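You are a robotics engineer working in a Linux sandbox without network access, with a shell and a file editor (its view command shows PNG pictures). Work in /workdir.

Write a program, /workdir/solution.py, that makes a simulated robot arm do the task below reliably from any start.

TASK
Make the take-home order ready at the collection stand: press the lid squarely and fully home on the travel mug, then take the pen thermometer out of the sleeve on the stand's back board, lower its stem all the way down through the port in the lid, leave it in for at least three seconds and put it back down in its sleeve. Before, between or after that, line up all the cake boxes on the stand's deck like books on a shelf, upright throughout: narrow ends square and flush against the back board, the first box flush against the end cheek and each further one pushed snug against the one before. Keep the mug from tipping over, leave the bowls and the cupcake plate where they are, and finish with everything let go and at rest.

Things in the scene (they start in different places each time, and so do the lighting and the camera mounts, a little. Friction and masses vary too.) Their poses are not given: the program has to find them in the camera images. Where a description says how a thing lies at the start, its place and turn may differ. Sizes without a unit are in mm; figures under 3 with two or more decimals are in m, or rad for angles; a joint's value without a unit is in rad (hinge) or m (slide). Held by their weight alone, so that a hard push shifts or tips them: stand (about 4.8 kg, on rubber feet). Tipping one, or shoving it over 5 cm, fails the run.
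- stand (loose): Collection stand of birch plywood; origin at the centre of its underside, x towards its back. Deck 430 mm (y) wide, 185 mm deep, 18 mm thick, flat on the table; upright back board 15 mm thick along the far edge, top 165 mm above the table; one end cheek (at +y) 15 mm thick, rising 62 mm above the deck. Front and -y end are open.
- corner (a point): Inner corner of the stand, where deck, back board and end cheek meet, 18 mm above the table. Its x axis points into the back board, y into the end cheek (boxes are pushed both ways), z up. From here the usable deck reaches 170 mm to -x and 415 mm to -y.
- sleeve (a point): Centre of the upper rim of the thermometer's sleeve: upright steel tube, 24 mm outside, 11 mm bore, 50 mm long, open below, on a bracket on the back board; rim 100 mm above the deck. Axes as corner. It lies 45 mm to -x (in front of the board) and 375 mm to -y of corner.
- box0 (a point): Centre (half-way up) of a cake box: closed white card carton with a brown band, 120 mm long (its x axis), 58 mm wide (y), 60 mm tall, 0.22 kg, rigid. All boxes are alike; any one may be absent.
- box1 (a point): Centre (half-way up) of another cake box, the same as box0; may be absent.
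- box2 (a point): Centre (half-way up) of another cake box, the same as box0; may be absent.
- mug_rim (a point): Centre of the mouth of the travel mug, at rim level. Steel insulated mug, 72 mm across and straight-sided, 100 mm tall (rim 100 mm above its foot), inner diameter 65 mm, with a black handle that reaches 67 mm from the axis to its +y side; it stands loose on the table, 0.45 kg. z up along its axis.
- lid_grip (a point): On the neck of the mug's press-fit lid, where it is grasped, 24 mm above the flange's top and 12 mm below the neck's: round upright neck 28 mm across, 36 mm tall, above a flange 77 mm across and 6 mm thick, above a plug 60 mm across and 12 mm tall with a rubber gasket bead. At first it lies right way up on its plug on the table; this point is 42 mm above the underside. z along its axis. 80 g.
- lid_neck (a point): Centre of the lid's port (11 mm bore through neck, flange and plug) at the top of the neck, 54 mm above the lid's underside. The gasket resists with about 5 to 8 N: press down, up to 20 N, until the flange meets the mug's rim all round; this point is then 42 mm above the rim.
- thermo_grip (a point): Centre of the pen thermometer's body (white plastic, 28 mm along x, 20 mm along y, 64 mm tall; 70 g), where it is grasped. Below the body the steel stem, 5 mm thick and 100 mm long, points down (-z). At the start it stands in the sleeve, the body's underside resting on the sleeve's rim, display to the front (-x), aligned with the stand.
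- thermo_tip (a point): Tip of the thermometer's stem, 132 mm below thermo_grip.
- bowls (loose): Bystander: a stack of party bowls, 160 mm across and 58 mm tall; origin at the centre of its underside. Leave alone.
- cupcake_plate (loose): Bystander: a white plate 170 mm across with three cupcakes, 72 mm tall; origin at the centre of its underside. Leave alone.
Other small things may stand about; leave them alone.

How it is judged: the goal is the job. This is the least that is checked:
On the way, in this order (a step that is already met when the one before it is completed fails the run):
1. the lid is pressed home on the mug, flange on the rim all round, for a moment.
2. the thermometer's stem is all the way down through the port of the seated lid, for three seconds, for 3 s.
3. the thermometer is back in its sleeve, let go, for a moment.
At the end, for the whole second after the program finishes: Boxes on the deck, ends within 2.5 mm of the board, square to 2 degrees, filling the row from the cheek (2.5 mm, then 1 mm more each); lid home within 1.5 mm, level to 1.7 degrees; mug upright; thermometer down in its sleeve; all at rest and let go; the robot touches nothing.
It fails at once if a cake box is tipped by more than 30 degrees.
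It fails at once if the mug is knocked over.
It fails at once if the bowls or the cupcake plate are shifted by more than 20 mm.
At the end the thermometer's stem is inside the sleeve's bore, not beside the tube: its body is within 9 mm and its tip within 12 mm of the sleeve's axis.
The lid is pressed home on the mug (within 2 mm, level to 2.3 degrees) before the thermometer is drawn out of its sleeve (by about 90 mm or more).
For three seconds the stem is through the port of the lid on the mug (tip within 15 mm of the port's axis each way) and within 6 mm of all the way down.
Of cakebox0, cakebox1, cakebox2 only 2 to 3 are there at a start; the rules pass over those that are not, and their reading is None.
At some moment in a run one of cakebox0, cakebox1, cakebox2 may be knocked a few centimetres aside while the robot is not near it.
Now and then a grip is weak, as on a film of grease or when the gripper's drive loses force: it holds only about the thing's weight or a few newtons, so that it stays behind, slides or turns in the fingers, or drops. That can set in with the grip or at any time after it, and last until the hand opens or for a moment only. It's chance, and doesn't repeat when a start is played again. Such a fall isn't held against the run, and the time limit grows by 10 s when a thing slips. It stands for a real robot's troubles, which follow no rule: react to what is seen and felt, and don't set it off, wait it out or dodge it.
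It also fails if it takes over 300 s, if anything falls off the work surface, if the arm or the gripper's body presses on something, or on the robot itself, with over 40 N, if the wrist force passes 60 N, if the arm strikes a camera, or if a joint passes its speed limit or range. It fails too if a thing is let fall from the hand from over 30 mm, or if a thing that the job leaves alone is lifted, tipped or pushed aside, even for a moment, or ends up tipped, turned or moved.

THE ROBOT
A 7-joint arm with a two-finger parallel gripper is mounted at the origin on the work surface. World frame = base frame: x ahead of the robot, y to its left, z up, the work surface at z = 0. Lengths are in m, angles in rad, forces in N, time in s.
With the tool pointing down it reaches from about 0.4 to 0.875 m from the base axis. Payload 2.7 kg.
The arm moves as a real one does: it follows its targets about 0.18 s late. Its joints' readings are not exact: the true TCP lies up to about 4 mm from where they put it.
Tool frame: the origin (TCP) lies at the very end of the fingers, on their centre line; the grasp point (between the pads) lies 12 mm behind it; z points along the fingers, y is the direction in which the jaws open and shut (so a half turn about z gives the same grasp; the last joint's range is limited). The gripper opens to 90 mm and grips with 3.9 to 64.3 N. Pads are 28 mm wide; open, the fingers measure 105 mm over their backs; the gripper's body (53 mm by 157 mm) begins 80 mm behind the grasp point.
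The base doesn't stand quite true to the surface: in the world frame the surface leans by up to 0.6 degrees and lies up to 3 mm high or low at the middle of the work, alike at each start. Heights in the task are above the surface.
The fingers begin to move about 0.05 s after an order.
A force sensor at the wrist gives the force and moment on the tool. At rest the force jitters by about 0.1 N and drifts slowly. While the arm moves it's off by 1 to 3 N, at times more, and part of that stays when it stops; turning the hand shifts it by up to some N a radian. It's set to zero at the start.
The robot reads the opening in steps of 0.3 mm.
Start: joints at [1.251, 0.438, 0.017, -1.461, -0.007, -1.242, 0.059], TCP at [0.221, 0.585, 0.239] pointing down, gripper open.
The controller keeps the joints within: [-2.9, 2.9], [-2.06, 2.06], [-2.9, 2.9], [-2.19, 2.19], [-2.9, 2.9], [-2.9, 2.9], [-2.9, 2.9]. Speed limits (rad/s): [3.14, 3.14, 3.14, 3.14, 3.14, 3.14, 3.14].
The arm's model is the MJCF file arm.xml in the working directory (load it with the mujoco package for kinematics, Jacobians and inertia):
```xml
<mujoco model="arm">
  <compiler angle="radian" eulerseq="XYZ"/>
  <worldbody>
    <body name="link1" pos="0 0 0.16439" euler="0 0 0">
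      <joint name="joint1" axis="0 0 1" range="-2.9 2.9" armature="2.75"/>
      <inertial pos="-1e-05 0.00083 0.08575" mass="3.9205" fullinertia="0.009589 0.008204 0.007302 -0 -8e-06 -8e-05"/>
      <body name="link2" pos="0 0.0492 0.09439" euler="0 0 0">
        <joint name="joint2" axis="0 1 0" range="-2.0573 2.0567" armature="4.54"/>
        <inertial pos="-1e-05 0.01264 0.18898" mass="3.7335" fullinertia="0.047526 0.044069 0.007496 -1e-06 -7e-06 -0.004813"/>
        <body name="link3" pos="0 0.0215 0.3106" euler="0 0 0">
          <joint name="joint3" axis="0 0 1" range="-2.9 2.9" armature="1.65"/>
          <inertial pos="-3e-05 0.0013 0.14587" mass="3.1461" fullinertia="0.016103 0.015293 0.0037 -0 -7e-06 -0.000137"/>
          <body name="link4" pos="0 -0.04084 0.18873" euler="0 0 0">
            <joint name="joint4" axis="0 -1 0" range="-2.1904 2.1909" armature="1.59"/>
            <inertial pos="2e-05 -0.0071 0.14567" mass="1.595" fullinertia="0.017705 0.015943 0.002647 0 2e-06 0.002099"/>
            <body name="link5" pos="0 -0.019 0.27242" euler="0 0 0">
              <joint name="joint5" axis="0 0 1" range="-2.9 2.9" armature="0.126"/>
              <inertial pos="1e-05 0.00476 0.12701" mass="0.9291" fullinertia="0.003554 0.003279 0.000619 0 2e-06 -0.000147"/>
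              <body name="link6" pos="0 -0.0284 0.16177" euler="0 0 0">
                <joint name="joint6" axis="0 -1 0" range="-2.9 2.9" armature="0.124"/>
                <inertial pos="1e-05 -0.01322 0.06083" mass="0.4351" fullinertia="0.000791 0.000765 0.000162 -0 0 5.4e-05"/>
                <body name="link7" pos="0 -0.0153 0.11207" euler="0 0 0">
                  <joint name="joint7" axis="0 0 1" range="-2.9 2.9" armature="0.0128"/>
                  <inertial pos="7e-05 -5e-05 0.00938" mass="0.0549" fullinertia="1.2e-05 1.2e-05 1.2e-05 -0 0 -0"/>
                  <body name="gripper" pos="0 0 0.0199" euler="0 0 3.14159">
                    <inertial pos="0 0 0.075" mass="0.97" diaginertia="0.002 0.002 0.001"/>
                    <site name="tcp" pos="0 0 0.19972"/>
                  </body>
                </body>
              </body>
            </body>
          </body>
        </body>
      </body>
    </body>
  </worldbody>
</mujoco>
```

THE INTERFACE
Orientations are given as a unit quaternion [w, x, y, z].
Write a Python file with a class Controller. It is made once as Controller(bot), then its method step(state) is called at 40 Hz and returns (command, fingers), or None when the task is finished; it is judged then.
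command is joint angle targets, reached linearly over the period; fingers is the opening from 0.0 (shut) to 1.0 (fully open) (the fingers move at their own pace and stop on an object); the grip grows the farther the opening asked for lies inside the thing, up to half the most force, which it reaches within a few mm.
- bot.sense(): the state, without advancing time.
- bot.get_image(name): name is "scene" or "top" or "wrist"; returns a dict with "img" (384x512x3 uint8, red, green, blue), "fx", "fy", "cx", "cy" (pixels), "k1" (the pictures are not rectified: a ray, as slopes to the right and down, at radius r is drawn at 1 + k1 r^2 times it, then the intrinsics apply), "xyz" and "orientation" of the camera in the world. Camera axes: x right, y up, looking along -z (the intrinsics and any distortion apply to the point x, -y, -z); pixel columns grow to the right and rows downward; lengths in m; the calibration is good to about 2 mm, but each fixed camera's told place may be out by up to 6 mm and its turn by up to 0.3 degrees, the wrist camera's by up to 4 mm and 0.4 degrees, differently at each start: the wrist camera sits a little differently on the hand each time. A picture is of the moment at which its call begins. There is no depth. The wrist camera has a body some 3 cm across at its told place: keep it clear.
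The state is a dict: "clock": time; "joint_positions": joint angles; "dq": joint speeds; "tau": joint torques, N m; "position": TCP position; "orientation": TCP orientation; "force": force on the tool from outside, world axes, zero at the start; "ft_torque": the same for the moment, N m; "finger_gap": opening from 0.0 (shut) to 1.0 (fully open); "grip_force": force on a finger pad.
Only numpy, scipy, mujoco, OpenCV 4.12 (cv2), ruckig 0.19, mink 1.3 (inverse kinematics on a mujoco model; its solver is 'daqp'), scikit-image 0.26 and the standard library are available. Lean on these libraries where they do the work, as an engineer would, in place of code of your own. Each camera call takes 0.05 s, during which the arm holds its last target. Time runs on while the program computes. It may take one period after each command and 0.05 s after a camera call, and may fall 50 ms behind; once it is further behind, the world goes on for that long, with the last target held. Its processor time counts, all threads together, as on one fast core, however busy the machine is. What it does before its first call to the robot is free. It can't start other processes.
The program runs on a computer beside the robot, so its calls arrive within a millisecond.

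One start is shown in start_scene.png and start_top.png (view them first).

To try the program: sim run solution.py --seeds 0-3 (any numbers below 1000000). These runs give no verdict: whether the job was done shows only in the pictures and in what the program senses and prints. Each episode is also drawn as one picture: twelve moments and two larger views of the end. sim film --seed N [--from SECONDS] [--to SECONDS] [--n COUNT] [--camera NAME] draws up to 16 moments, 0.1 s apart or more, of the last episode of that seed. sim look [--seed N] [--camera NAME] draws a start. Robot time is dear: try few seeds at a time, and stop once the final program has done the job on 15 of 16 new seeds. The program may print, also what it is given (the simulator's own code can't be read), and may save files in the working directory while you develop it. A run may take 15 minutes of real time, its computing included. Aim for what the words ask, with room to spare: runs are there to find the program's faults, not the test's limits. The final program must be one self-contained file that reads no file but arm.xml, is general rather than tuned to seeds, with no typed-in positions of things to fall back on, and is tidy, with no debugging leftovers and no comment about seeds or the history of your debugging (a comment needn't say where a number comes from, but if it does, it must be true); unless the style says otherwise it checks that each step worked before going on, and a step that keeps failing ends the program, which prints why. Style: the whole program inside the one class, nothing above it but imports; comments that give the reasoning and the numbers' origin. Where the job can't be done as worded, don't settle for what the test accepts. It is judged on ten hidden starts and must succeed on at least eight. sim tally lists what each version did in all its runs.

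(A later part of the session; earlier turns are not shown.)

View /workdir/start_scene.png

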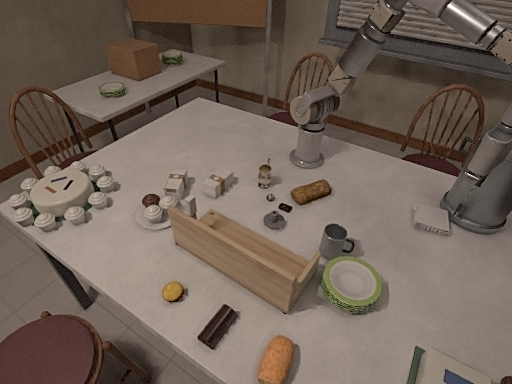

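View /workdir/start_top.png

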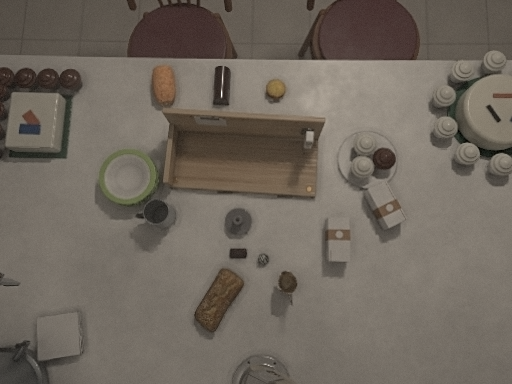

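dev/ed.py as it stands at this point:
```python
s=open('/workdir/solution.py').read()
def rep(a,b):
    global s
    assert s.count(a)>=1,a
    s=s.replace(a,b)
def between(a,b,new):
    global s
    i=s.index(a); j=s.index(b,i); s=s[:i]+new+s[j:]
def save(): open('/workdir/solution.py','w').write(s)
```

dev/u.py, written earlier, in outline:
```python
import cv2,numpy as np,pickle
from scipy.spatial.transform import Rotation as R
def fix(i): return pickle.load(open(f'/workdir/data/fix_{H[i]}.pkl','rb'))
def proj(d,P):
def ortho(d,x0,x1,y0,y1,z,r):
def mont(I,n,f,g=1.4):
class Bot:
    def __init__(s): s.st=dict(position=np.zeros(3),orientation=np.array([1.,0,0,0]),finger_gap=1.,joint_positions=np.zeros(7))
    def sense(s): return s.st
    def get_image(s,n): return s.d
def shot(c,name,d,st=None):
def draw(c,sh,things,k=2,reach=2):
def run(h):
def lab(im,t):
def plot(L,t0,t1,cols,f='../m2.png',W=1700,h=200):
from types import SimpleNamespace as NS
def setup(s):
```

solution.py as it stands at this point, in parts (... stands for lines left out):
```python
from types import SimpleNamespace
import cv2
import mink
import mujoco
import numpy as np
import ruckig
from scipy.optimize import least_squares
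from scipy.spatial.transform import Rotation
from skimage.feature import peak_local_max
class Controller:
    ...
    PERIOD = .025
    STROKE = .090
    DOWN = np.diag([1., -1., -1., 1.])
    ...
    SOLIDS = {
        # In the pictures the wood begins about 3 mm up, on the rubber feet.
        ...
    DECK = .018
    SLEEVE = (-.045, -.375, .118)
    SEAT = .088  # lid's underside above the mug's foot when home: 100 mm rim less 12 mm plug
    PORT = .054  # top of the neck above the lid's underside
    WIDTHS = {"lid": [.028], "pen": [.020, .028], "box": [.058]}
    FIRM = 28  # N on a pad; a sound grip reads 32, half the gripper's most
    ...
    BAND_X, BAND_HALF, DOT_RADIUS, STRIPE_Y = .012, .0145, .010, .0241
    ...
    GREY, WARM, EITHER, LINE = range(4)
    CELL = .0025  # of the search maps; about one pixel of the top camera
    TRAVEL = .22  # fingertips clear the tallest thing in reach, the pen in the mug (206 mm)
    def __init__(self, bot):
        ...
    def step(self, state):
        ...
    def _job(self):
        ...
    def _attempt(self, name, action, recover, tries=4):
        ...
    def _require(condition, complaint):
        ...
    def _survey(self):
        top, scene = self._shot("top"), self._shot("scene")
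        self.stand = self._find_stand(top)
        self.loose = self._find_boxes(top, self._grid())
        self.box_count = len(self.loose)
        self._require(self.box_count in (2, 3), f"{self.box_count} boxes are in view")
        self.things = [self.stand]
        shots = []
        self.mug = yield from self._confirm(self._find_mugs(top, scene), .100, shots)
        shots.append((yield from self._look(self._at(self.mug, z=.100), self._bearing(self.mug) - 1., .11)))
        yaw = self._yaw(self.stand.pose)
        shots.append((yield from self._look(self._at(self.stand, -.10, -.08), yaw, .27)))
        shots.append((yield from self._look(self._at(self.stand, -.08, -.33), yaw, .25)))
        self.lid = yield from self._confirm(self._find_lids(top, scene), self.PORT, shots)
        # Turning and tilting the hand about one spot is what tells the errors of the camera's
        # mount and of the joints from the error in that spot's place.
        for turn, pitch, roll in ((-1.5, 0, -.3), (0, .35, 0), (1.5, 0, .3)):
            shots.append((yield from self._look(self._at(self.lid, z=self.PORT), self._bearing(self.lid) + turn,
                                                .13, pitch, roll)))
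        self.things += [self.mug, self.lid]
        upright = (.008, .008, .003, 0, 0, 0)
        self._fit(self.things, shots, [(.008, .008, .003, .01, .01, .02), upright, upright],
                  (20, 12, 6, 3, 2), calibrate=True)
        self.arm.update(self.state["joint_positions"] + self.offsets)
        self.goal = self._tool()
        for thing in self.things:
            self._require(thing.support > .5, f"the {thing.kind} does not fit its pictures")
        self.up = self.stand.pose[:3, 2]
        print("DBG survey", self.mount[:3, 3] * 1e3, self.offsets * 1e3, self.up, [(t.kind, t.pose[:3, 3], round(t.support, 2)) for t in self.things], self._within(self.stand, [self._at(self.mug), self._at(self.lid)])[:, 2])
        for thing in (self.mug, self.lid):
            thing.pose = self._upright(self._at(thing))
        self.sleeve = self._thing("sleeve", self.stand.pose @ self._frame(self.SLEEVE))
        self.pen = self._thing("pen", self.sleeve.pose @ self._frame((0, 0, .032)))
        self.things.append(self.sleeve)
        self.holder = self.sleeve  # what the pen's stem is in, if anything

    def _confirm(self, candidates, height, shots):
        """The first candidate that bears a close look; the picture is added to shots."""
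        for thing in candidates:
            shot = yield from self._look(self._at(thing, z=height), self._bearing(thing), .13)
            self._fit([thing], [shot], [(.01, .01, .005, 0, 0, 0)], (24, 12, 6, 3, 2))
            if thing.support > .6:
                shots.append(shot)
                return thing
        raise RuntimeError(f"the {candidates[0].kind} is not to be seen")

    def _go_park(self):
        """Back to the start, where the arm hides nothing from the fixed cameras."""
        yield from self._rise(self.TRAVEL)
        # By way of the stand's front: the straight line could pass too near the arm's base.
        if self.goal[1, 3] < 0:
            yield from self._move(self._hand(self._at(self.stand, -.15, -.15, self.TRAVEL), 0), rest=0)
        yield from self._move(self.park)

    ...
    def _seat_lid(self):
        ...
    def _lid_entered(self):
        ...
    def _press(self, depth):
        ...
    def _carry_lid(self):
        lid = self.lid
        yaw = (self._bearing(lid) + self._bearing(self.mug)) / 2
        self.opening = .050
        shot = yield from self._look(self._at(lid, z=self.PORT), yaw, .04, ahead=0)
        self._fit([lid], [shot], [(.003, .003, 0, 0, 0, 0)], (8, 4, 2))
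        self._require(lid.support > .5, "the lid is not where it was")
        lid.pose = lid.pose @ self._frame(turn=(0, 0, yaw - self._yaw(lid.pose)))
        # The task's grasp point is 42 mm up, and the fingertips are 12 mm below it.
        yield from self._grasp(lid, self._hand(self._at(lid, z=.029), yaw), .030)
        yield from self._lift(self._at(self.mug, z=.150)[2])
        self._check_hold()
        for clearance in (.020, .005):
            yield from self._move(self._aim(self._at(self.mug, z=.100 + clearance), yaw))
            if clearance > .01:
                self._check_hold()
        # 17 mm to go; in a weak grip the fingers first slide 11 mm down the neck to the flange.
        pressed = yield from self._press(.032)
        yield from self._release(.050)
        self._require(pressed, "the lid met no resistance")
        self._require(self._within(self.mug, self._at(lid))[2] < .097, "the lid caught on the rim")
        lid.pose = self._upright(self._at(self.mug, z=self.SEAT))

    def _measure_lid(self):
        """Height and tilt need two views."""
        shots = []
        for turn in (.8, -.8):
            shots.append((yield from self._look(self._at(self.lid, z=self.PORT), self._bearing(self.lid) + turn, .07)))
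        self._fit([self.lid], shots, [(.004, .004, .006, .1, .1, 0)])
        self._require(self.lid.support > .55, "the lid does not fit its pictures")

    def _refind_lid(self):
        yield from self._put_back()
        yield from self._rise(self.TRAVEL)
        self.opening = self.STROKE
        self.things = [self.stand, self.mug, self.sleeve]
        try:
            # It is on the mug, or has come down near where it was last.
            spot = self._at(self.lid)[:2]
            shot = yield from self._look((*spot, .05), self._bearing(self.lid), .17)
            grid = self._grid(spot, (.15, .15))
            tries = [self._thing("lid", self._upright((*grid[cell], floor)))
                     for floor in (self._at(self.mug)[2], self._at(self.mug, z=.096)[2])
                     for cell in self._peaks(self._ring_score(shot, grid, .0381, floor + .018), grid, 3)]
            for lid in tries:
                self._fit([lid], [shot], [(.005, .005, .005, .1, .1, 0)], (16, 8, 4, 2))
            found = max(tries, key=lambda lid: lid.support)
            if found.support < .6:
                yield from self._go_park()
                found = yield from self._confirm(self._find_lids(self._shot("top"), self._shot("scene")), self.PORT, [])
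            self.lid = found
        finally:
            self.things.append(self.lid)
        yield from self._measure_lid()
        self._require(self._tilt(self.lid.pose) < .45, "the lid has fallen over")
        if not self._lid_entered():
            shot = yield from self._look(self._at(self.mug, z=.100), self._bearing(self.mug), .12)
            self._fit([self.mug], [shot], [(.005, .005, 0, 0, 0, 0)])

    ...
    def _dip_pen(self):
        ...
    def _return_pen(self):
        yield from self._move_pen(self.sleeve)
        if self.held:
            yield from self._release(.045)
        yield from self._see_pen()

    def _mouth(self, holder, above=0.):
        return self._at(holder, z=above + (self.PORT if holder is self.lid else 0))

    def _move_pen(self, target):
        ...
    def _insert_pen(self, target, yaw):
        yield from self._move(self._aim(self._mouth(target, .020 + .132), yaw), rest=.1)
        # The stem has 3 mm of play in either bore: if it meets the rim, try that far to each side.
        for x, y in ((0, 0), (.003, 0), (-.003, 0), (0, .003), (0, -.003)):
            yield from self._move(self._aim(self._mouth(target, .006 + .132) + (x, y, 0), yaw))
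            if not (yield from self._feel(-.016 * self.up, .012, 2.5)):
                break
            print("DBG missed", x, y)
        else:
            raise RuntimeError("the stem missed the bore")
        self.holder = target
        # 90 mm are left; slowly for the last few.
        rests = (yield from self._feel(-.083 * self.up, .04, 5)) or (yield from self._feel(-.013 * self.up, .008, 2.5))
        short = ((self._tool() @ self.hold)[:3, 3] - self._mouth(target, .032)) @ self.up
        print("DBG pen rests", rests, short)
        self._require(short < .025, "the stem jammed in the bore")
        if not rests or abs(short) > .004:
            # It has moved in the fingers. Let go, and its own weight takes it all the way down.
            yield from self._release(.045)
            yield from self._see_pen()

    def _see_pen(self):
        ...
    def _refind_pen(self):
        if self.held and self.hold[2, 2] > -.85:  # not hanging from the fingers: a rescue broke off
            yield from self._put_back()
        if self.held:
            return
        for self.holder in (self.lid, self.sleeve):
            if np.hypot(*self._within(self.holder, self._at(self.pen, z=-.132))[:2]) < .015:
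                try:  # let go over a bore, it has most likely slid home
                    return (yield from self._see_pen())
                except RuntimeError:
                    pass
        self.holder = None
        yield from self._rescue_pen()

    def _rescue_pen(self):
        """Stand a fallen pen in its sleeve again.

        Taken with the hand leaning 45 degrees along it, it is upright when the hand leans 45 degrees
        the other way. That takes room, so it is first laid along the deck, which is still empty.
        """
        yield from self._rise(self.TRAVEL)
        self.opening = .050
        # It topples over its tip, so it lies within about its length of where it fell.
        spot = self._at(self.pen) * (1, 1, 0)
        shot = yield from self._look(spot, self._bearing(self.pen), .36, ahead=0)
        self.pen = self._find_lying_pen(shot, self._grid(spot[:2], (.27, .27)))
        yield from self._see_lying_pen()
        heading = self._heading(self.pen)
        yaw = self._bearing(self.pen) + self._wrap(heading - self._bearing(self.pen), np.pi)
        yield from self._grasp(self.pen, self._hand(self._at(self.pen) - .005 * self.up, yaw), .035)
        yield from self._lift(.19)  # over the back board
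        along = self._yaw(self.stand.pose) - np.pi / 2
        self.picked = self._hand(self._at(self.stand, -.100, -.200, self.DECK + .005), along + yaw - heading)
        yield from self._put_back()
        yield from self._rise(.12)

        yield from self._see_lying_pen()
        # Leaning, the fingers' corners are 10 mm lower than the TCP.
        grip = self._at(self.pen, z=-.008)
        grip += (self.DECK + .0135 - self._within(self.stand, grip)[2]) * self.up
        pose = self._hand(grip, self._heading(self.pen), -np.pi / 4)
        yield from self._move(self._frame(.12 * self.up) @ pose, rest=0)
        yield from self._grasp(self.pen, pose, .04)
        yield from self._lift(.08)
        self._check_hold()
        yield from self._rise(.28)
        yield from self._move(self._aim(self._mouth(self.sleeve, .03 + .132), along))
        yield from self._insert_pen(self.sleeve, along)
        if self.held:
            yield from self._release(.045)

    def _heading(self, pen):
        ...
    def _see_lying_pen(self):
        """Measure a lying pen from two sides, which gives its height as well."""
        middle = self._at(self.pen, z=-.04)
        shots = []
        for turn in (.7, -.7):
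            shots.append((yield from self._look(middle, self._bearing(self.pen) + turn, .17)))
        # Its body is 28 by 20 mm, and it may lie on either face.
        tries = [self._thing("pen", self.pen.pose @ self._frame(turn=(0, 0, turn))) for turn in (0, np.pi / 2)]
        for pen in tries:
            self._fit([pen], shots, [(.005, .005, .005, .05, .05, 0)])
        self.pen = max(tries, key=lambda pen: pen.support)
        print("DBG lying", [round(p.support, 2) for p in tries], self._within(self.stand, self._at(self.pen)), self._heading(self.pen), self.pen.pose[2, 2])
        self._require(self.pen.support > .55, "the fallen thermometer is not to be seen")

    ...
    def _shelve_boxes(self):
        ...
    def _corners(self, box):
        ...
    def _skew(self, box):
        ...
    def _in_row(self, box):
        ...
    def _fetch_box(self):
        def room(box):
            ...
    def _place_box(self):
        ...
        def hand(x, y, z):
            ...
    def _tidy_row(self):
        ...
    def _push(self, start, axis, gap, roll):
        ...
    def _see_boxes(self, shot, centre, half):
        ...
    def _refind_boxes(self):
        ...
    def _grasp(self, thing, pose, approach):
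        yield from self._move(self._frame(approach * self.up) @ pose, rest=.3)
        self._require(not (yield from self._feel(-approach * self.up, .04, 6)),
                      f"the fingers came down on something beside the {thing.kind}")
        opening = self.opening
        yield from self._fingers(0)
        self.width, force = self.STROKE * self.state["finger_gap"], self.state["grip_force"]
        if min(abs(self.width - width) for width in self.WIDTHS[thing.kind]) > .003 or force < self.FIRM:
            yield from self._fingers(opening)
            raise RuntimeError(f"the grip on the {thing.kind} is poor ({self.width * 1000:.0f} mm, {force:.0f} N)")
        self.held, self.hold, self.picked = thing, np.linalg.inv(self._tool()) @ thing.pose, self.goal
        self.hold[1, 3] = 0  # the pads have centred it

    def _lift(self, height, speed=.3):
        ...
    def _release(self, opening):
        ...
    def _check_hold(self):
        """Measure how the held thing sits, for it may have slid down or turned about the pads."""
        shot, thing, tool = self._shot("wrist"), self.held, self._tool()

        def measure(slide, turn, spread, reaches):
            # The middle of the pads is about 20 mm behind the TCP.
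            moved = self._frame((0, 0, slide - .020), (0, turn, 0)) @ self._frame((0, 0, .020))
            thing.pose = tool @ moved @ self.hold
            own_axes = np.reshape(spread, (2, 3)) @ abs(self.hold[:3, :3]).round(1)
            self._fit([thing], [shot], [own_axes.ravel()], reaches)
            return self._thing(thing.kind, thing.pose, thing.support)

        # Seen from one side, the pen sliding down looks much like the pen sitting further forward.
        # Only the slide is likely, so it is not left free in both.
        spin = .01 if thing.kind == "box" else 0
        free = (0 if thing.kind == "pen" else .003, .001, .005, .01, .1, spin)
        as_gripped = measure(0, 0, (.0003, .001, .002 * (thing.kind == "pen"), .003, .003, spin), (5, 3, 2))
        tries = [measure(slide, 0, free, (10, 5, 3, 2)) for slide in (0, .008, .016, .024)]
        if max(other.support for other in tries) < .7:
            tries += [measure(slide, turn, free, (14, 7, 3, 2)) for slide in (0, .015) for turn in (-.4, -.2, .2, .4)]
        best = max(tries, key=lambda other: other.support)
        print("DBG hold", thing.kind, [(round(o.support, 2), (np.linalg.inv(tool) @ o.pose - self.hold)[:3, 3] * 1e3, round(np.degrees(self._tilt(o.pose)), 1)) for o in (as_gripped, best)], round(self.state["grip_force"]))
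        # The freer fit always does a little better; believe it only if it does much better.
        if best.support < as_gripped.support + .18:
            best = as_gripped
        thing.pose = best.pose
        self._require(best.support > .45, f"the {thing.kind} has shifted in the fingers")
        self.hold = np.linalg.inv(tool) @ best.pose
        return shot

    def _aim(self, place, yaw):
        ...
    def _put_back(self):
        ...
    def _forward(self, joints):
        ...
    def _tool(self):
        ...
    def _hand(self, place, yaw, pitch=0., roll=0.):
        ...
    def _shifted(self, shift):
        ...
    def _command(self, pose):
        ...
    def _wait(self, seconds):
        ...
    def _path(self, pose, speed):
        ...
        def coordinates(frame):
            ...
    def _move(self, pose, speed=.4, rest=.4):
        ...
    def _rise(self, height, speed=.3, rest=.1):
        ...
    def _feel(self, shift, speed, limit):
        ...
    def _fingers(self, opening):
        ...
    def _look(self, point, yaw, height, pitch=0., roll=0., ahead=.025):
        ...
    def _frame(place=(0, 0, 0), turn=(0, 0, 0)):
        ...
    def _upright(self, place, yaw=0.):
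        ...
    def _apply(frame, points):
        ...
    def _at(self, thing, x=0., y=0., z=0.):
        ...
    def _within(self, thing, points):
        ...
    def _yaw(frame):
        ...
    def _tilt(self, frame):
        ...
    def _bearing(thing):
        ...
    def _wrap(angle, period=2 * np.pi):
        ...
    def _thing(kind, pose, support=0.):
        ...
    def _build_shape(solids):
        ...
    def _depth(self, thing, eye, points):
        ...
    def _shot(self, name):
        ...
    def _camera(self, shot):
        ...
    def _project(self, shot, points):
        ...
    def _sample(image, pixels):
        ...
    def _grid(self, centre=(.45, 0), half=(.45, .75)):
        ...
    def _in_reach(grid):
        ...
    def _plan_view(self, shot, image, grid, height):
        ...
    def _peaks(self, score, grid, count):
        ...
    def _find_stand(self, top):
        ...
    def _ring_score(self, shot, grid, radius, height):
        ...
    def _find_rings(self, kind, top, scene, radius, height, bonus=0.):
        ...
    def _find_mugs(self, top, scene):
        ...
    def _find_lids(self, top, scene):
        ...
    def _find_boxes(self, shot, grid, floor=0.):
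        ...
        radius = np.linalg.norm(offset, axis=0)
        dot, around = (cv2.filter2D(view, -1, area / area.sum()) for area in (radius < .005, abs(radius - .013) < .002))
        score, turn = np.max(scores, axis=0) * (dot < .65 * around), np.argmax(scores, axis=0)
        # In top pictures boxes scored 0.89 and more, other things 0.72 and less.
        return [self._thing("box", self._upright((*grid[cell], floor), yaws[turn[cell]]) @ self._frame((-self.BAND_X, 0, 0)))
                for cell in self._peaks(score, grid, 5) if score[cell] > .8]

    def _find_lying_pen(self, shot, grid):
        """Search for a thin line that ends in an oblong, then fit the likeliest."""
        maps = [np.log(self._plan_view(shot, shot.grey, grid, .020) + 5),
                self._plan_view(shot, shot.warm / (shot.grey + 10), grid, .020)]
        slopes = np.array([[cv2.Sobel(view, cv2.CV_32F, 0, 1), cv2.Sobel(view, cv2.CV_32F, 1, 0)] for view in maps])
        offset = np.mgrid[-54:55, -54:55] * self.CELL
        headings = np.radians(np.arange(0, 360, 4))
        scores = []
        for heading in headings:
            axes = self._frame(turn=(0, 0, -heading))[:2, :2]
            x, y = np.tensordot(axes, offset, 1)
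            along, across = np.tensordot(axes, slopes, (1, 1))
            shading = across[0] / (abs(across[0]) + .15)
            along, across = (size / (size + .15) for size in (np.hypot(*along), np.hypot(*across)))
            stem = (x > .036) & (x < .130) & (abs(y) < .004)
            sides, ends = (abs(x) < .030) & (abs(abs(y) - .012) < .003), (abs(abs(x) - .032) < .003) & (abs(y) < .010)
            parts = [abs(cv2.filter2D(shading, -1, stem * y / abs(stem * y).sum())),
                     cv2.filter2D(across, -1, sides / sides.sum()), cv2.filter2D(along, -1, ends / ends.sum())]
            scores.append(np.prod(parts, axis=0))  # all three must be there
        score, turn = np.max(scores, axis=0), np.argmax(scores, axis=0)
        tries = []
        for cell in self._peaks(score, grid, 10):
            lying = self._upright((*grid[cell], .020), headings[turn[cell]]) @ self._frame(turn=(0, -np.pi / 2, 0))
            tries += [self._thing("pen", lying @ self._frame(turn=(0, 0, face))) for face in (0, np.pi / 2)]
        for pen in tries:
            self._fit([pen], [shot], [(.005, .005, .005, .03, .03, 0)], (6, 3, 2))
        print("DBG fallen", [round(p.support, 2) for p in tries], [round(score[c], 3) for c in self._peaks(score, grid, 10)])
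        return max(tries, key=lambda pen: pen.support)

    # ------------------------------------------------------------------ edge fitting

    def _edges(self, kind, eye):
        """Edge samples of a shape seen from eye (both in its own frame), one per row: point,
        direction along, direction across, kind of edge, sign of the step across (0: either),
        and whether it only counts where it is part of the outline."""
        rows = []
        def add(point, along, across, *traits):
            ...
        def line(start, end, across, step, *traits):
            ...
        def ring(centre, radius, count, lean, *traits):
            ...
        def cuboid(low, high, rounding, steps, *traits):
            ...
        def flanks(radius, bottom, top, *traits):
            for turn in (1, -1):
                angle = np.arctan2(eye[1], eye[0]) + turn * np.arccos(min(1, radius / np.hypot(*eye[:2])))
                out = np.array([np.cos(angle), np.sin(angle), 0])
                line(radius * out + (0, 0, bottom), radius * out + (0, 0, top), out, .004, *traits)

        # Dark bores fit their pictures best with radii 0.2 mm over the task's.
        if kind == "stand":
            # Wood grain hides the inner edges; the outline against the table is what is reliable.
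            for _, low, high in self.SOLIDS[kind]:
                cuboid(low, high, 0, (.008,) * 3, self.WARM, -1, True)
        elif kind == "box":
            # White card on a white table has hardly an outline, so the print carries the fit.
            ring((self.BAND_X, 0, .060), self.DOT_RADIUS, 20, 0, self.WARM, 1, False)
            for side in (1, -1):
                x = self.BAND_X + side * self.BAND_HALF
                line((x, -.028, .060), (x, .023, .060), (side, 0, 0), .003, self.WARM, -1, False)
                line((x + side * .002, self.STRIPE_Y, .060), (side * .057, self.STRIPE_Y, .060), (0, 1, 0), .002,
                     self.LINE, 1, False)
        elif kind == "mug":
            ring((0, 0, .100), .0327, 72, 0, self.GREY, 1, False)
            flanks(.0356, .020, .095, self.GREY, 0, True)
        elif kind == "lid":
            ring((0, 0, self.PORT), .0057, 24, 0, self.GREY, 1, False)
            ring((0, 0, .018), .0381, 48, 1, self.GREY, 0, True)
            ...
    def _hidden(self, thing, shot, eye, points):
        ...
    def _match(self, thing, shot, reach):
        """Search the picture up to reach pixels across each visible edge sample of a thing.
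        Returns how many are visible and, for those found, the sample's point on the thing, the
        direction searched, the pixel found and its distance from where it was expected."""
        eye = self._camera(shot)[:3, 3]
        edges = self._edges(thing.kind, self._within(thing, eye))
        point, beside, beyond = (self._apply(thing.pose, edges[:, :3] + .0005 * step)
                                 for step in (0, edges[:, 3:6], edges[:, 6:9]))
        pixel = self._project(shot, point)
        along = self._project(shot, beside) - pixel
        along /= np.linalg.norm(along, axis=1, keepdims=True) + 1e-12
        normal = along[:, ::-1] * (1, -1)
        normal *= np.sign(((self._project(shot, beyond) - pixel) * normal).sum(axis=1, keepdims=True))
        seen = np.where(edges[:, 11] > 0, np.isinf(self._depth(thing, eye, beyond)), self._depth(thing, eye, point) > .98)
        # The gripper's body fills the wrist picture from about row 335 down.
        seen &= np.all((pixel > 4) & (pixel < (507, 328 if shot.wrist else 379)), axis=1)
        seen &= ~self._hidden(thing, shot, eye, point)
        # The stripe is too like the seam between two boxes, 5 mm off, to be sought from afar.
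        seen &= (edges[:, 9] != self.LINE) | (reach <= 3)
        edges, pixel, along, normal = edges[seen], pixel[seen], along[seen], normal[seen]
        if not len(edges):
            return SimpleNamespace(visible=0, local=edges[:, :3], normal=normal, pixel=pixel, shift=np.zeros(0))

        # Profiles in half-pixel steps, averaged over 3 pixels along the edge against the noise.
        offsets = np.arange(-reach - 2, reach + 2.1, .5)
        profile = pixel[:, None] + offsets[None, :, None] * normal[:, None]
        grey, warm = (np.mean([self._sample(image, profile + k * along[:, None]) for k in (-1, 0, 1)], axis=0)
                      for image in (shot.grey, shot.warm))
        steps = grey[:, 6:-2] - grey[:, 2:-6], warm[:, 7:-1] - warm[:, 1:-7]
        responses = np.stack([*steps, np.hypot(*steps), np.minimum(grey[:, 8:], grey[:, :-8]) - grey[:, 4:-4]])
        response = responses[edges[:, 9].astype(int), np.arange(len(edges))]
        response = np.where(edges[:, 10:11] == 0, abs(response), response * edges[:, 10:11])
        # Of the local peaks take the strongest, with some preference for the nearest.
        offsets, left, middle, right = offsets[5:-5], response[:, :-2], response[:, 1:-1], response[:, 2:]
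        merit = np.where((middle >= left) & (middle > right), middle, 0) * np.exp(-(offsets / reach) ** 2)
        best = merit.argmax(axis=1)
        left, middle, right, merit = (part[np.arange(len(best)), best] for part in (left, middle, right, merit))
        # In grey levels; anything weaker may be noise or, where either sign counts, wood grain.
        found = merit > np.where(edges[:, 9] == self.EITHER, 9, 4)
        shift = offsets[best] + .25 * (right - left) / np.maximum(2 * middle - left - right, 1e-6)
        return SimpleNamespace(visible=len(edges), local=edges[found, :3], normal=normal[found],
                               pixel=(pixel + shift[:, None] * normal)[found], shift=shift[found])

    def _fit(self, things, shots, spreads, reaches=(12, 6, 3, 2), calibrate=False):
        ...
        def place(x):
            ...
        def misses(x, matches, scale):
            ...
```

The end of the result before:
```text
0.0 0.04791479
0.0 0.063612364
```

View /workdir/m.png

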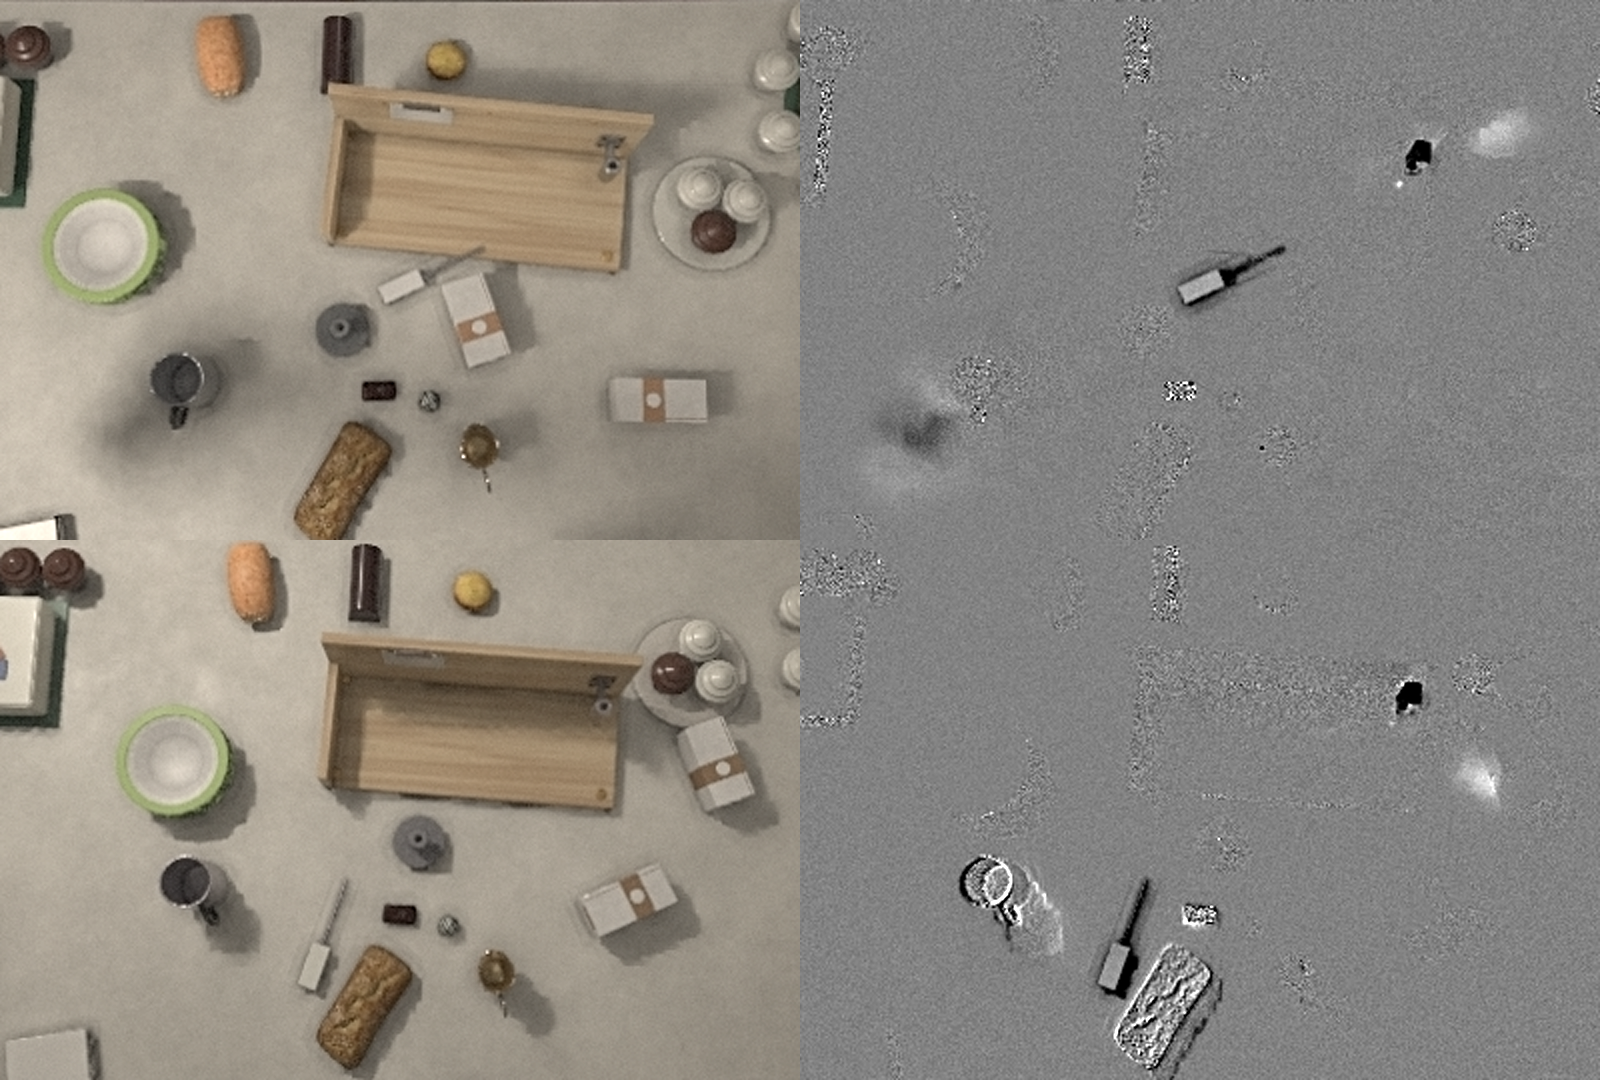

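```bash
cd /workdir/dev; python - <<'E'
from ed import *
between("    def _find_lying_pen","    # ------------------------------------------------------------------ edge fitting",'''    def _find_lying_pen(self, top):
        """What is new since the start and has the form of a dark line ending in a bright oblong."""
        grid = self._grid()
        change = self._plan_view(top, top.grey - self.first_top.grey, grid, .015)
        offset = np.mgrid[-54:55, -54:55] * self.CELL
        headings = np.radians(np.arange(0, 360, 4))
        scores = []
        for heading in headings:
            x, y = np.tensordot(self._frame(turn=(0, 0, -heading))[:2, :2], offset, 1)
            contrasts = []
            for start, end, half, sign in ((-.028, .028, .010, 1), (.045, .085, .003, -1), (.085, .125, .003, -1)):
                stretch = (x > start) & (x < end)
                inside, beside = stretch & (abs(y) < half), stretch & (abs(abs(y) - half - .006) < .003)
                contrasts.append(sign * cv2.filter2D(change, -1, inside / inside.sum() - beside / beside.sum()))
            scores.append(np.min(contrasts, axis=0))  # the body and both halves of the stem must show
        score, turn = np.max(scores, axis=0), np.argmax(scores, axis=0)
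        print("DBG fallen", [(round(score[c], 1), grid[c]) for c in self._peaks(score, grid, 4)])
        cell = self._peaks(score, grid, 1)[0]
        self._require(score[cell] > 4, "the fallen thermometer is not to be seen")
        place = (*grid[cell], self._at(self.stand, z=.015)[2])
        return self._thing("pen", self._upright(place, headings[turn[cell]]) @ self._frame(turn=(0, -np.pi / 2, 0)))

''')
between("        yield from self._rise(self.TRAVEL)\n        self.opening = .050\n        # It topples","        yield from self._see_lying_pen()",'''        self.opening = .050
        yield from self._go_park()
        self.pen = self._find_lying_pen(self._shot("top"))
''')
rep('''            self._fit([pen], shots, [(.005, .005, .005, .05, .05, 0)])
''','''            self._search(pen, shots, (.005, .005, .005, .05, .05, 0))
''')
rep('''self._require(self.pen.support > .55, "the fallen thermometer is not to be seen")''','''self._require(self.pen.support > .5, "the fallen thermometer does not fit its pictures")''')
rep('''        if self.held:
            yield from self._release(.045)

    def _heading''','''        if self.held:
            yield from self._release(.045)
        # It may have nudged the mug as it fell.
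        yield from self._rise(self.TRAVEL)
        shot = yield from self._look(self._mouth(self.lid), self._bearing(self.lid), .09)
        self._search(self.lid, [shot], (.004, .004, 0, 0, 0, 0))
        self.mug.pose = self.lid.pose @ self._frame((0, 0, -self.SEAT))

    def _heading''')
rep('''        self.stand = self._find_stand(top)
''','''        self.first_top = top
        self.stand = self._find_stand(top)
''')
rep("self._fit([thing], [shot], [(.01, .01, .005, 0, 0, 0)], (24, 12, 6, 3, 2))","self._search(thing, [shot], (.004, .004, .003, 0, 0, 0))\n            print('DBG confirm', thing.kind, thing.support)")
rep("if thing.support > .6:\n                shots","if thing.support > .55:\n                shots")
between("        self.things += [self.mug, self.lid]","        self.arm.update(self.state[\"joint_positions\"] + self.offsets)",'''        self.things += [self.mug, self.lid]
        # The lid joins in only when the camera is nearly right, since its shadow would draw a wide search.
        upright = (.008, .008, .003, 0, 0, 0)
        spreads = [(.008, .008, .003, .01, .01, .02), upright, upright]
        self._fit(self.things[:2], shots, spreads[:2], (20, 12, 6), calibrate=True)
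        self._search(self.lid, shots[-4:], upright)
        self._fit(self.things, shots, spreads, (6, 4, 3, 2), calibrate=True)
''')
rep('''            ring((0, 0, .018), .0381, 48, 1''','''            ring((0, 0, self.PORT), .0138, 24, 0, self.GREY, 0, False)
            ring((0, 0, .018), .0381, 48, 1''')
s_add='''
    def _search(self, thing, shots, spread):
        """Fit a thing that may be 15 mm off: from many starts, each searching only a few pixels."""
        steps = np.arange(-2, 3) * .006
        tries = [self._thing(thing.kind, self._frame((x, y, 0)) @ thing.pose) for x in steps for y in steps]
        thing.pose = self._frame((0, 0, -1))  # out of the way, lest it hide its stand-ins
        for other in tries:
            self._fit([other], shots, [spread], (5, 3))
        thing.pose = max(tries, key=lambda other: other.support).pose
        self._fit([thing], shots, [spread], (3, 2))
'''
import ed
ed.s+=s_add
rep('''        # In grey levels; anything weaker may be noise or, where either sign counts, wood grain.
        found = merit > np.where(edges[:, 9] == self.EITHER, 9, 4)''','''        found = merit > np.where(edges[:, 9] == self.EITHER, 6, 4)  # grey levels; anything weaker may be noise''')
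between("        # Seen from one side, the pen sliding","        thing.pose = best.pose\n        self._require(best.support > .45",'''        # A slide is the likely change. From one side it looks much like sitting further forward,
        # so only the slide is left free. A freer fit always does a little better, and where
        # contrast is poor it may be false: believe it only if it is both good and much better.
        spin = .01 if thing.kind == "box" else 0
        slid = [measure(slide, 0, (.0003, .001, .003, .003, .003, spin), (5, 3, 2)) for slide in np.arange(0, .035, .005)]
        best = max(slid, key=lambda other: other.support + .1 * (other is slid[0]))
        turned = best
        if best.support < .8:
            free = (0 if thing.kind == "pen" else .003, .001, .005, .01, .1, spin)
            turned = max((measure(slide, turn, free, (12, 6, 3, 2)) for slide in (0, .012, .024)
                          for turn in np.arange(-.45, .46, .15)), key=lambda other: other.support)
        print("DBG hold", thing.kind, [(round(o.support, 2), (np.linalg.inv(tool) @ o.pose - self.hold)[:3, 3] * 1e3, round(np.degrees(self._tilt(o.pose)), 1)) for o in (best, turned)], round(self.state["grip_force"]))
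        if turned.support > max(best.support + .25, .7):
            best = turned
''')
rep('self._require(best.support > .45, f"the {thing.kind} has shifted','self._require(best.support > .4, f"the {thing.kind} has shifted')
rep('''        if self.held:
            return
        for self.holder''','''        if self.held:
            # Measure it over the deck, where the grey stem shows best.
            yield from self._rise(self._mouth(self.lid, .025)[2] + self.hold[2, 3] + .132, .15)
            self.holder = None
            yield from self._move(self._hand(self._at(self.stand, -.09, -.2, .3), self._yaw(self.stand.pose)))
            self._check_hold()
            return
        for self.holder''')
between("        yield from self._move(self._aim(self._mouth(target, .020 + .132), yaw), rest=.1)","                break",'''        yield from self._move(self._aim(self._mouth(target, .020 + .132), yaw), rest=.3)
        self._require(not (yield from self._feel(-.012 * self.up, .03, 4)), "the stem came down too soon")
        # The stem has 3 mm of play in either bore: if it meets the rim, try that far to each side.
        for x, y in ((0, 0), (.003, 0), (-.003, 0), (0, .003), (0, -.003)):
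            yield from self._move(self._aim(self._mouth(target, .006 + .132) + (x, y, 0), yaw), rest=.25)
            if not (yield from self._feel(-.016 * self.up, .012, 2.5)):
''')
rep("if not rests or abs(short) > .004:","if not rests or abs(short) > .005:")
rep('''        yield from self._move(self._frame(approach * self.up) @ pose, rest=.3)
''','''        # Fingertips and the underside of the gripper's body must have a free way down.
        hand = self._apply(pose, [(x, y * (self.opening / 2 + .008), 0) for x in (-.014, .014) for y in (-1, 1)]
                           + [(x, y, -.090) for x in (-.027, .027) for y in np.linspace(-.079, .079, 7)])
        for other in self.things:
            self._require(other is thing or min(self._depth(other, pose[:3, 3] + 5 * self.up, hand)) > 1,
                          f"the {other.kind} leaves no room to grasp the {thing.kind}")
        yield from self._move(self._frame(approach * self.up) @ pose, rest=.3)
''')
between("            for lid in tries:\n                self._fit([lid], [shot], [(.005","            found = max","""            for lid in tries:
                self._fit([lid], [shot], [(.005, .005, .005, .1, .1, 0)], (8, 4, 2))
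""")
rep("            if found.support < .6:\n","            self._search(found, [shot], (.004, .004, .004, .1, .1, 0))\n            if found.support < .55:\n")
rep("self._fit([self.lid], shots, [(.004, .004, .006, .1, .1, 0)])","self._fit([self.lid], shots, [(.004, .004, .006, .1, .1, 0)], (8, 5, 3, 2))")
save()
E
cd ..; cat > dev/t13.py <<'E'
from u import *
import time
for h in (0,3):
  S,L=run(h); _,a=setup(S[0]); c,b=setup(S[-2]); c.first_top=a; t=time.process_time(); p=c._find_lying_pen(b); print(time.process_time()-t,c._heading(p))
for h in (4,8,10,13,5,6,7,9,11,12,14):
  S,L=run(h); c,top=setup(S[0]); _,sc=setup(S[1]); l=c._find_lids(top,sc); _,sh=setup(S[6]); m=c._find_mugs(top,sc)[0]
  t=time.process_time(); c._search(l[0],[sh],(.004,.004,.003,0,0,0));t=time.process_time()-t; c._search(m,[setup(S[2])[1]],(.004,.004,.003,0,0,0))
  if h in (4,8,10): c._search(l[1],[setup(S[7])[1]],(.004,.004,.003,0,0,0))
  print(h,t,l[0].support,l[0].pose[:3,3],m.support,l[1].support)
for h in (5,6,7,9,11,12,14):
  S,L=run(h)
  for i,s in enumerate(S):
    if s[0]=='wrist' and s[1]['grip_force']>20:
      c,sh=setup(s); c.state=s[1]; g=s[1]['finger_gap']*90; c.held=c.T['pen' if g<22 else 'lid' if g<30 else 'box']
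      if g<30 and g>22: c.things[2]=c.held
      try: c._check_hold()
      except RuntimeError as e: print(e)
E
python dev/t13.py | sed 's/np.float64//g; s/array//g'
```

```text
DBG fallen [(np.float32(23.0), ([0.505, 0.035])), (np.float32(21.6), ([0.2575, 0.69  ])), (np.float32(11.4), ([ 0.555 , -0.0275])), (np.float32(10.8), ([ 0.5175, -0.03  ]))]
3.57290671 -1.117015757705054
DBG fallen [(np.float32(28.0), ([0.265 , 0.1925])), (np.float32(24.5), ([0.1975, 0.6975])), (np.float32(14.1), ([0.335 , 0.1475])), (np.float32(7.5), ([0.35, 0.28]))]
3.368419157000001 -0.34906873223856083
4 0.23451579600000017 0.7181818181818181 [ 0.4386  0.1748 -0.007 ] 0.9351851851851852 0.39473684210526316
8 0.28325075599999927 0.7818181818181819 [ 0.4415  0.0455 -0.0037] 0.9351851851851852 0.375
10 0.2493154560000015 0.7606837606837606 [ 0.5181  0.2219 -0.0063] 0.8981481481481481 0.1794871794871795
13 0.21985357600000022 0.7948717948717948 [ 0.4262  0.1146 -0.0028] 0.9074074074074074 0.0
5 0.3306397299999997 0.7777777777777778 [ 0.4486  0.0727 -0.0067] 0.75 0.0
6 0.2377851549999992 0.7203389830508474 [ 0.4196  0.0966 -0.0026] 0.6018518518518519 0.0
7 0.3236759469999999 0.8205128205128205 [ 0.4309  0.0596 -0.0025] 0.9722222222222222 0.0
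9 0.3500512269999998 0.8034188034188035 [ 0.4492  0.075  -0.0038] 0.8148148148148148 0.0
11 0.2818590360000002 0.7435897435897436 [ 0.4535  0.1049 -0.0073] 0.8333333333333334 0.0
12 0.22039922700000147 0.8205128205128205 [ 0.4142  0.1429 -0.0023] 0.8888888888888888 0.0
14 0.253664925999999 0.8461538461538461 [ 0.4402  0.1104 -0.0031] 0.8611111111111112 0.0
DBG hold lid [((0.88), ([-0.1975,  0.3556,  0.2304]), (0.1)), ((0.88), ([-0.1975,  0.3556,  0.2304]), (0.1))] 32
DBG hold lid [((0.82), ([0.0093, 0.027 , 0.2523]), (0.1)), ((0.82), ([0.0093, 0.027 , 0.2523]), (0.1))] 32
DBG hold pen [((0.95), ([-0.0445,  0.0685, -0.735 ]), (0.4)), ((0.95), ([-0.0445,  0.0685, -0.735 ]), (0.4))] 32
DBG hold pen [((0.98), ([-0.0103, -0.0696,  0.2089]), (0.1)), ((0.98), ([-0.0103, -0.0696,  0.2089]), (0.1))] 32
DBG hold box [((0.93), ([ 0.0899,  0.3571, -0.656 ]), (0.2)), ((0.93), ([ 0.0899,  0.3571, -0.656 ]), (0.2))] 32
DBG hold box [((1.0), ([-0.0136, -0.0237,  0.0471]), (2.2)), ((1.0), ([-0.0136, -0.0237,  0.0471]), (2.2))] 32
DBG hold box [((0.97), ([ 0.1133,  0.2757, -0.3421]), (0.2)), ((0.97), ([ 0.1133,  0.2757, -0.3421]), (0.2))] 32
DBG hold box [((0.88), ([ 0.0865,  0.0192, -0.3488]), (0.1)), ((0.88), ([ 0.0865,  0.0192, -0.3488]), (0.1))] 32
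DBG hold lid [((0.77), ([-0.2807,  0.028 ,  0.6772]), (0.1)), ((0.84), ([-1.0319, -0.0871,  1.5711]), (0.3))] 32
DBG hold lid [((0.9), ([-0.1713,  0.026 ,  0.4874]), (0.1)), ((0.9), ([-0.1713,  0.026 ,  0.4874]), (0.1))] 32
DBG hold pen [((0.95), ([-0.1726,  0.2084, -3.3524]), (0.2)), ((0.95), ([-0.1726,  0.2084, -3.3524]), (0.2))] 32
DBG hold pen [((0.98), ([-0.0156, -0.0606,  0.1985]), (0.0)), ((0.98), ([-0.0156, -0.0606,  0.1985]), (0.0))] 32
DBG hold box [((0.92), ([ 0.2111,  0.0934, -1.4611]), (0.2)), ((0.92), ([ 0.2111,  0.0934, -1.4611]), (0.2))] 32
DBG hold box [((0.86), ([-0.0437,  0.0251,  0.0876]), (0.4)), ((0.86), ([-0.0437,  0.0251,  0.0876]), (0.4))] 32
DBG hold box [((0.93), ([ 0.0283,  0.124 , -0.2807]), (0.2)), ((0.93), ([ 0.0283,  0.124 , -0.2807]), (0.2))] 32
DBG hold box [((0.91), ([ 0.0138, -0.0035,  0.0085]), (0.1)), ((0.91), ([ 0.0138, -0.0035,  0.0085]), (0.1))] 32
DBG hold box [((0.86), ([ 0.1344,  0.0632, -0.8219]), (0.2)), ((0.86), ([ 0.1344,  0.0632, -0.8219]), (0.2))] 32
DBG hold box [((0.85), ([ 0.1354,  0.1209, -0.313 ]), (0.9)), ((0.85), ([ 0.1354,  0.1209, -0.313 ]), (0.9))] 32
DBG hold lid [((0.88), ([-0.1497, -0.1919,  0.1312]), (0.2)), ((0.88), ([-0.1497, -0.1919,  0.1312]), (0.2))] 32
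DBG hold lid [((0.9), ([-0.0798, -0.0161,  0.2495]), (0.1)), ((0.9), ([-0.0798, -0.0161,  0.2495]), (0.1))] 32
DBG hold pen [((0.98), ([-0.1999,  0.1391, -1.8891]), (0.3)), ((0.98), ([-0.1999,  0.1391, -1.8891]), (0.3))] 32
DBG hold pen [((0.95), ([-0.0735,  0.0543, -0.1095]), (0.0)), ((0.95), ([-0.0735,  0.0543, -0.1095]), (0.0))] 32
DBG hold box [((0.92), ([ 0.0249, -0.3399, -1.2292]), (0.2)), ((0.92), ([ 0.0249, -0.3399, -1.2292]), (0.2))] 32
DBG hold box [((0.9), ([ 0.2154,  0.1718, -0.7509]), (0.1)), ((0.9), ([ 0.2154,  0.1718, -0.7509]), (0.1))] 32
DBG hold box [((1.0), ([ 0.0332, -0.3195, -0.4696]), (0.1)), ((1.0), ([ 0.0332, -0.3195, -0.4696]), (0.1))] 32
DBG hold box [((1.0), ([ 0.0541,  0.0385, -0.4577]), (0.0)), ((1.0), ([ 0.0541,  0.0385, -0.4577]), (0.0))] 32
DBG hold lid [((0.76), ([-0.2295,  0.3352,  1.0451]), (0.1)), ((0.82), ([-0.3049,  0.2121,  1.4626]), (0.6))] 32
DBG hold lid [((0.83), ([-0.2176,  0.0273,  0.9043]), (0.2)), ((0.83), ([-0.2176,  0.0273,  0.9043]), (0.2))] 32
DBG hold pen [((0.9), ([-0.0618,  0.2198, -2.8114]), (0.2)), ((0.9), ([-0.0618,  0.2198, -2.8114]), (0.2))] 32
DBG hold pen [((0.98), ([-0.1688,  0.6732,  0.3273]), (0.4)), ((0.98), ([-0.1688,  0.6732,  0.3273]), (0.4))] 32
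DBG hold box [((1.0), ([0.0533, 0.4386, 0.322 ]), (0.2)), ((1.0), ([0.0533, 0.4386, 0.322 ]), (0.2))] 32
DBG hold box [((0.96), ([ 0.0515, -0.0198, -0.0415]), (0.1)), ((0.96), ([ 0.0515, -0.0198, -0.0415]), (0.1))] 32
DBG hold box [((0.84), ([ 0.1015,  0.8729, -0.237 ]), (0.2)), ((0.84), ([ 0.1015,  0.8729, -0.237 ]), (0.2))] 32
DBG hold box [((0.85), ([ 0.0993,  0.1615, -0.4674]), (0.1)), ((0.85), ([ 0.0993,  0.1615, -0.4674]), (0.1))] 32
DBG hold box [((0.88), ([0.0158, 0.6886, 0.5769]), (0.2)), ((0.88), ([0.0158, 0.6886, 0.5769]), (0.2))] 32
DBG hold box [((0.85), ([-0.046 ,  0.0422,  0.0422]), (0.1)), ((0.85), ([-0.046 ,  0.0422,  0.0422]), (0.1))] 32
DBG hold lid [((0.78), ([ 0.0751, -0.0152, -0.0507]), (0.2)), ((0.85), ([ 0.605 ,  0.0042, -0.6813]), (0.2))] 32
DBG hold lid [((0.89), ([0.1665, 0.0549, 0.0368]), (0.0)), ((0.89), ([0.1665, 0.0549, 0.0368]), (0.0))] 32
DBG hold pen [((0.72), ([0.0256, 0.0468, 1.0529]), (0.1)), ((0.76), ([-3.8477, -1.2962, 29.8852]), (26.8))] 32
DBG hold pen [((0.64), ([-0.0982, -0.0439, -0.2308]), (0.2)), ((0.66), ([-3.4213, -2.4159, 26.7267]), (23.4))] 32
DBG hold pen [((0.59), ([-0.0084,  0.0088, -0.0716]), (0.1)), ((0.67), ([-2.7919, -2.3652, 25.9856]), (23.5))] 32
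DBG hold pen [((0.57), ([-0.0832, -0.0138, -0.1638]), (0.1)), ((0.71), ([-4.5073, -2.5442, 29.1643]), (23.5))] 32
DBG hold lid [((0.87), ([-0.0053, -0.0227, -0.4352]), (0.3)), ((0.87), ([-0.0053, -0.0227, -0.4352]), (0.3))] 32
DBG hold lid [((0.86), ([ 0.2849,  0.1081, -0.7327]), (0.1)), ((0.86), ([ 0.2849,  0.1081, -0.7327]), (0.1))] 32
DBG hold pen [((0.94), ([-0.0595, -0.1466,  0.5791]), (0.1)), ((0.94), ([-0.0595, -0.1466,  0.5791]), (0.1))] 32
DBG hold pen [((0.98), ([-0.0501,  0.1803,  0.1358]), (0.0)), ((0.98), ([-0.0501,  0.1803,  0.1358]), (0.0))] 32
DBG hold box [((0.93), ([0.0378, 0.1138, 0.0549]), (0.2)), ((0.93), ([0.0378, 0.1138, 0.0549]), (0.2))] 32
DBG hold box [((0.93), ([ 0.0274,  0.0151, -0.0292]), (0.1)), ((0.93), ([ 0.0274,  0.0151, -0.0292]), (0.1))] 32
DBG hold box [((0.93), ([ 0.0562,  0.0468, -0.6407]), (0.2)), ((0.93), ([ 0.0562,  0.0468, -0.6407]), (0.2))] 32
DBG hold box [((0.9), ([ 0.1515,  0.1466, -0.5576]), (0.1)), ((0.9), ([ 0.1515,  0.1466, -0.5576]), (0.1))] 32
DBG hold lid [((0.84), ([-0.0843, -0.0149,  0.44  ]), (0.2)), ((0.84), ([-0.0843, -0.0149,  0.44  ]), (0.2))] 32
DBG hold lid [((0.9), ([-0.1181,  0.0234,  0.3832]), (0.1)), ((0.9), ([-0.1181,  0.0234,  0.3832]), (0.1))] 32
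DBG hold pen [((0.76), ([-0.1057,  0.2129, -1.7855]), (0.1)), ((0.83), ([ 0.0001,  0.2727, -0.1553]), (0.4))] 32
DBG hold pen [((1.0), ([-0.2266,  0.4798, -1.6999]), (0.2)), ((1.0), ([-0.2266,  0.4798, -1.6999]), (0.2))] 32
DBG hold box [((0.89), ([0.0271, 0.1534, 0.5482]), (0.2)), ((0.89), ([0.0271, 0.1534, 0.5482]), (0.2))] 32
DBG hold box [((0.87), ([0.0087, 0.022 , 0.0844]), (0.1)), ((0.87), ([0.0087, 0.022 , 0.0844]), (0.1))] 32
DBG hold box [((1.0), ([0.0082, 0.2135, 0.4963]), (0.2)), ((1.0), ([0.0082, 0.2135, 0.4963]), (0.2))] 32
DBG hold box [((0.94), ([-0.008 ,  0.0183,  0.0405]), (0.1)), ((0.94), ([-0.008 ,  0.0183,  0.0405]), (0.1))] 32
DBG hold box [((1.0), ([0.0564, 0.1765, 0.5179]), (0.2)), ((1.0), ([0.0564, 0.1765, 0.5179]), (0.2))] 32
DBG hold box [((1.0), ([ 0.0197,  0.0442, -0.0564]), (0.1)), ((1.0), ([ 0.0197,  0.0442, -0.0564]), (0.1))] 32
```

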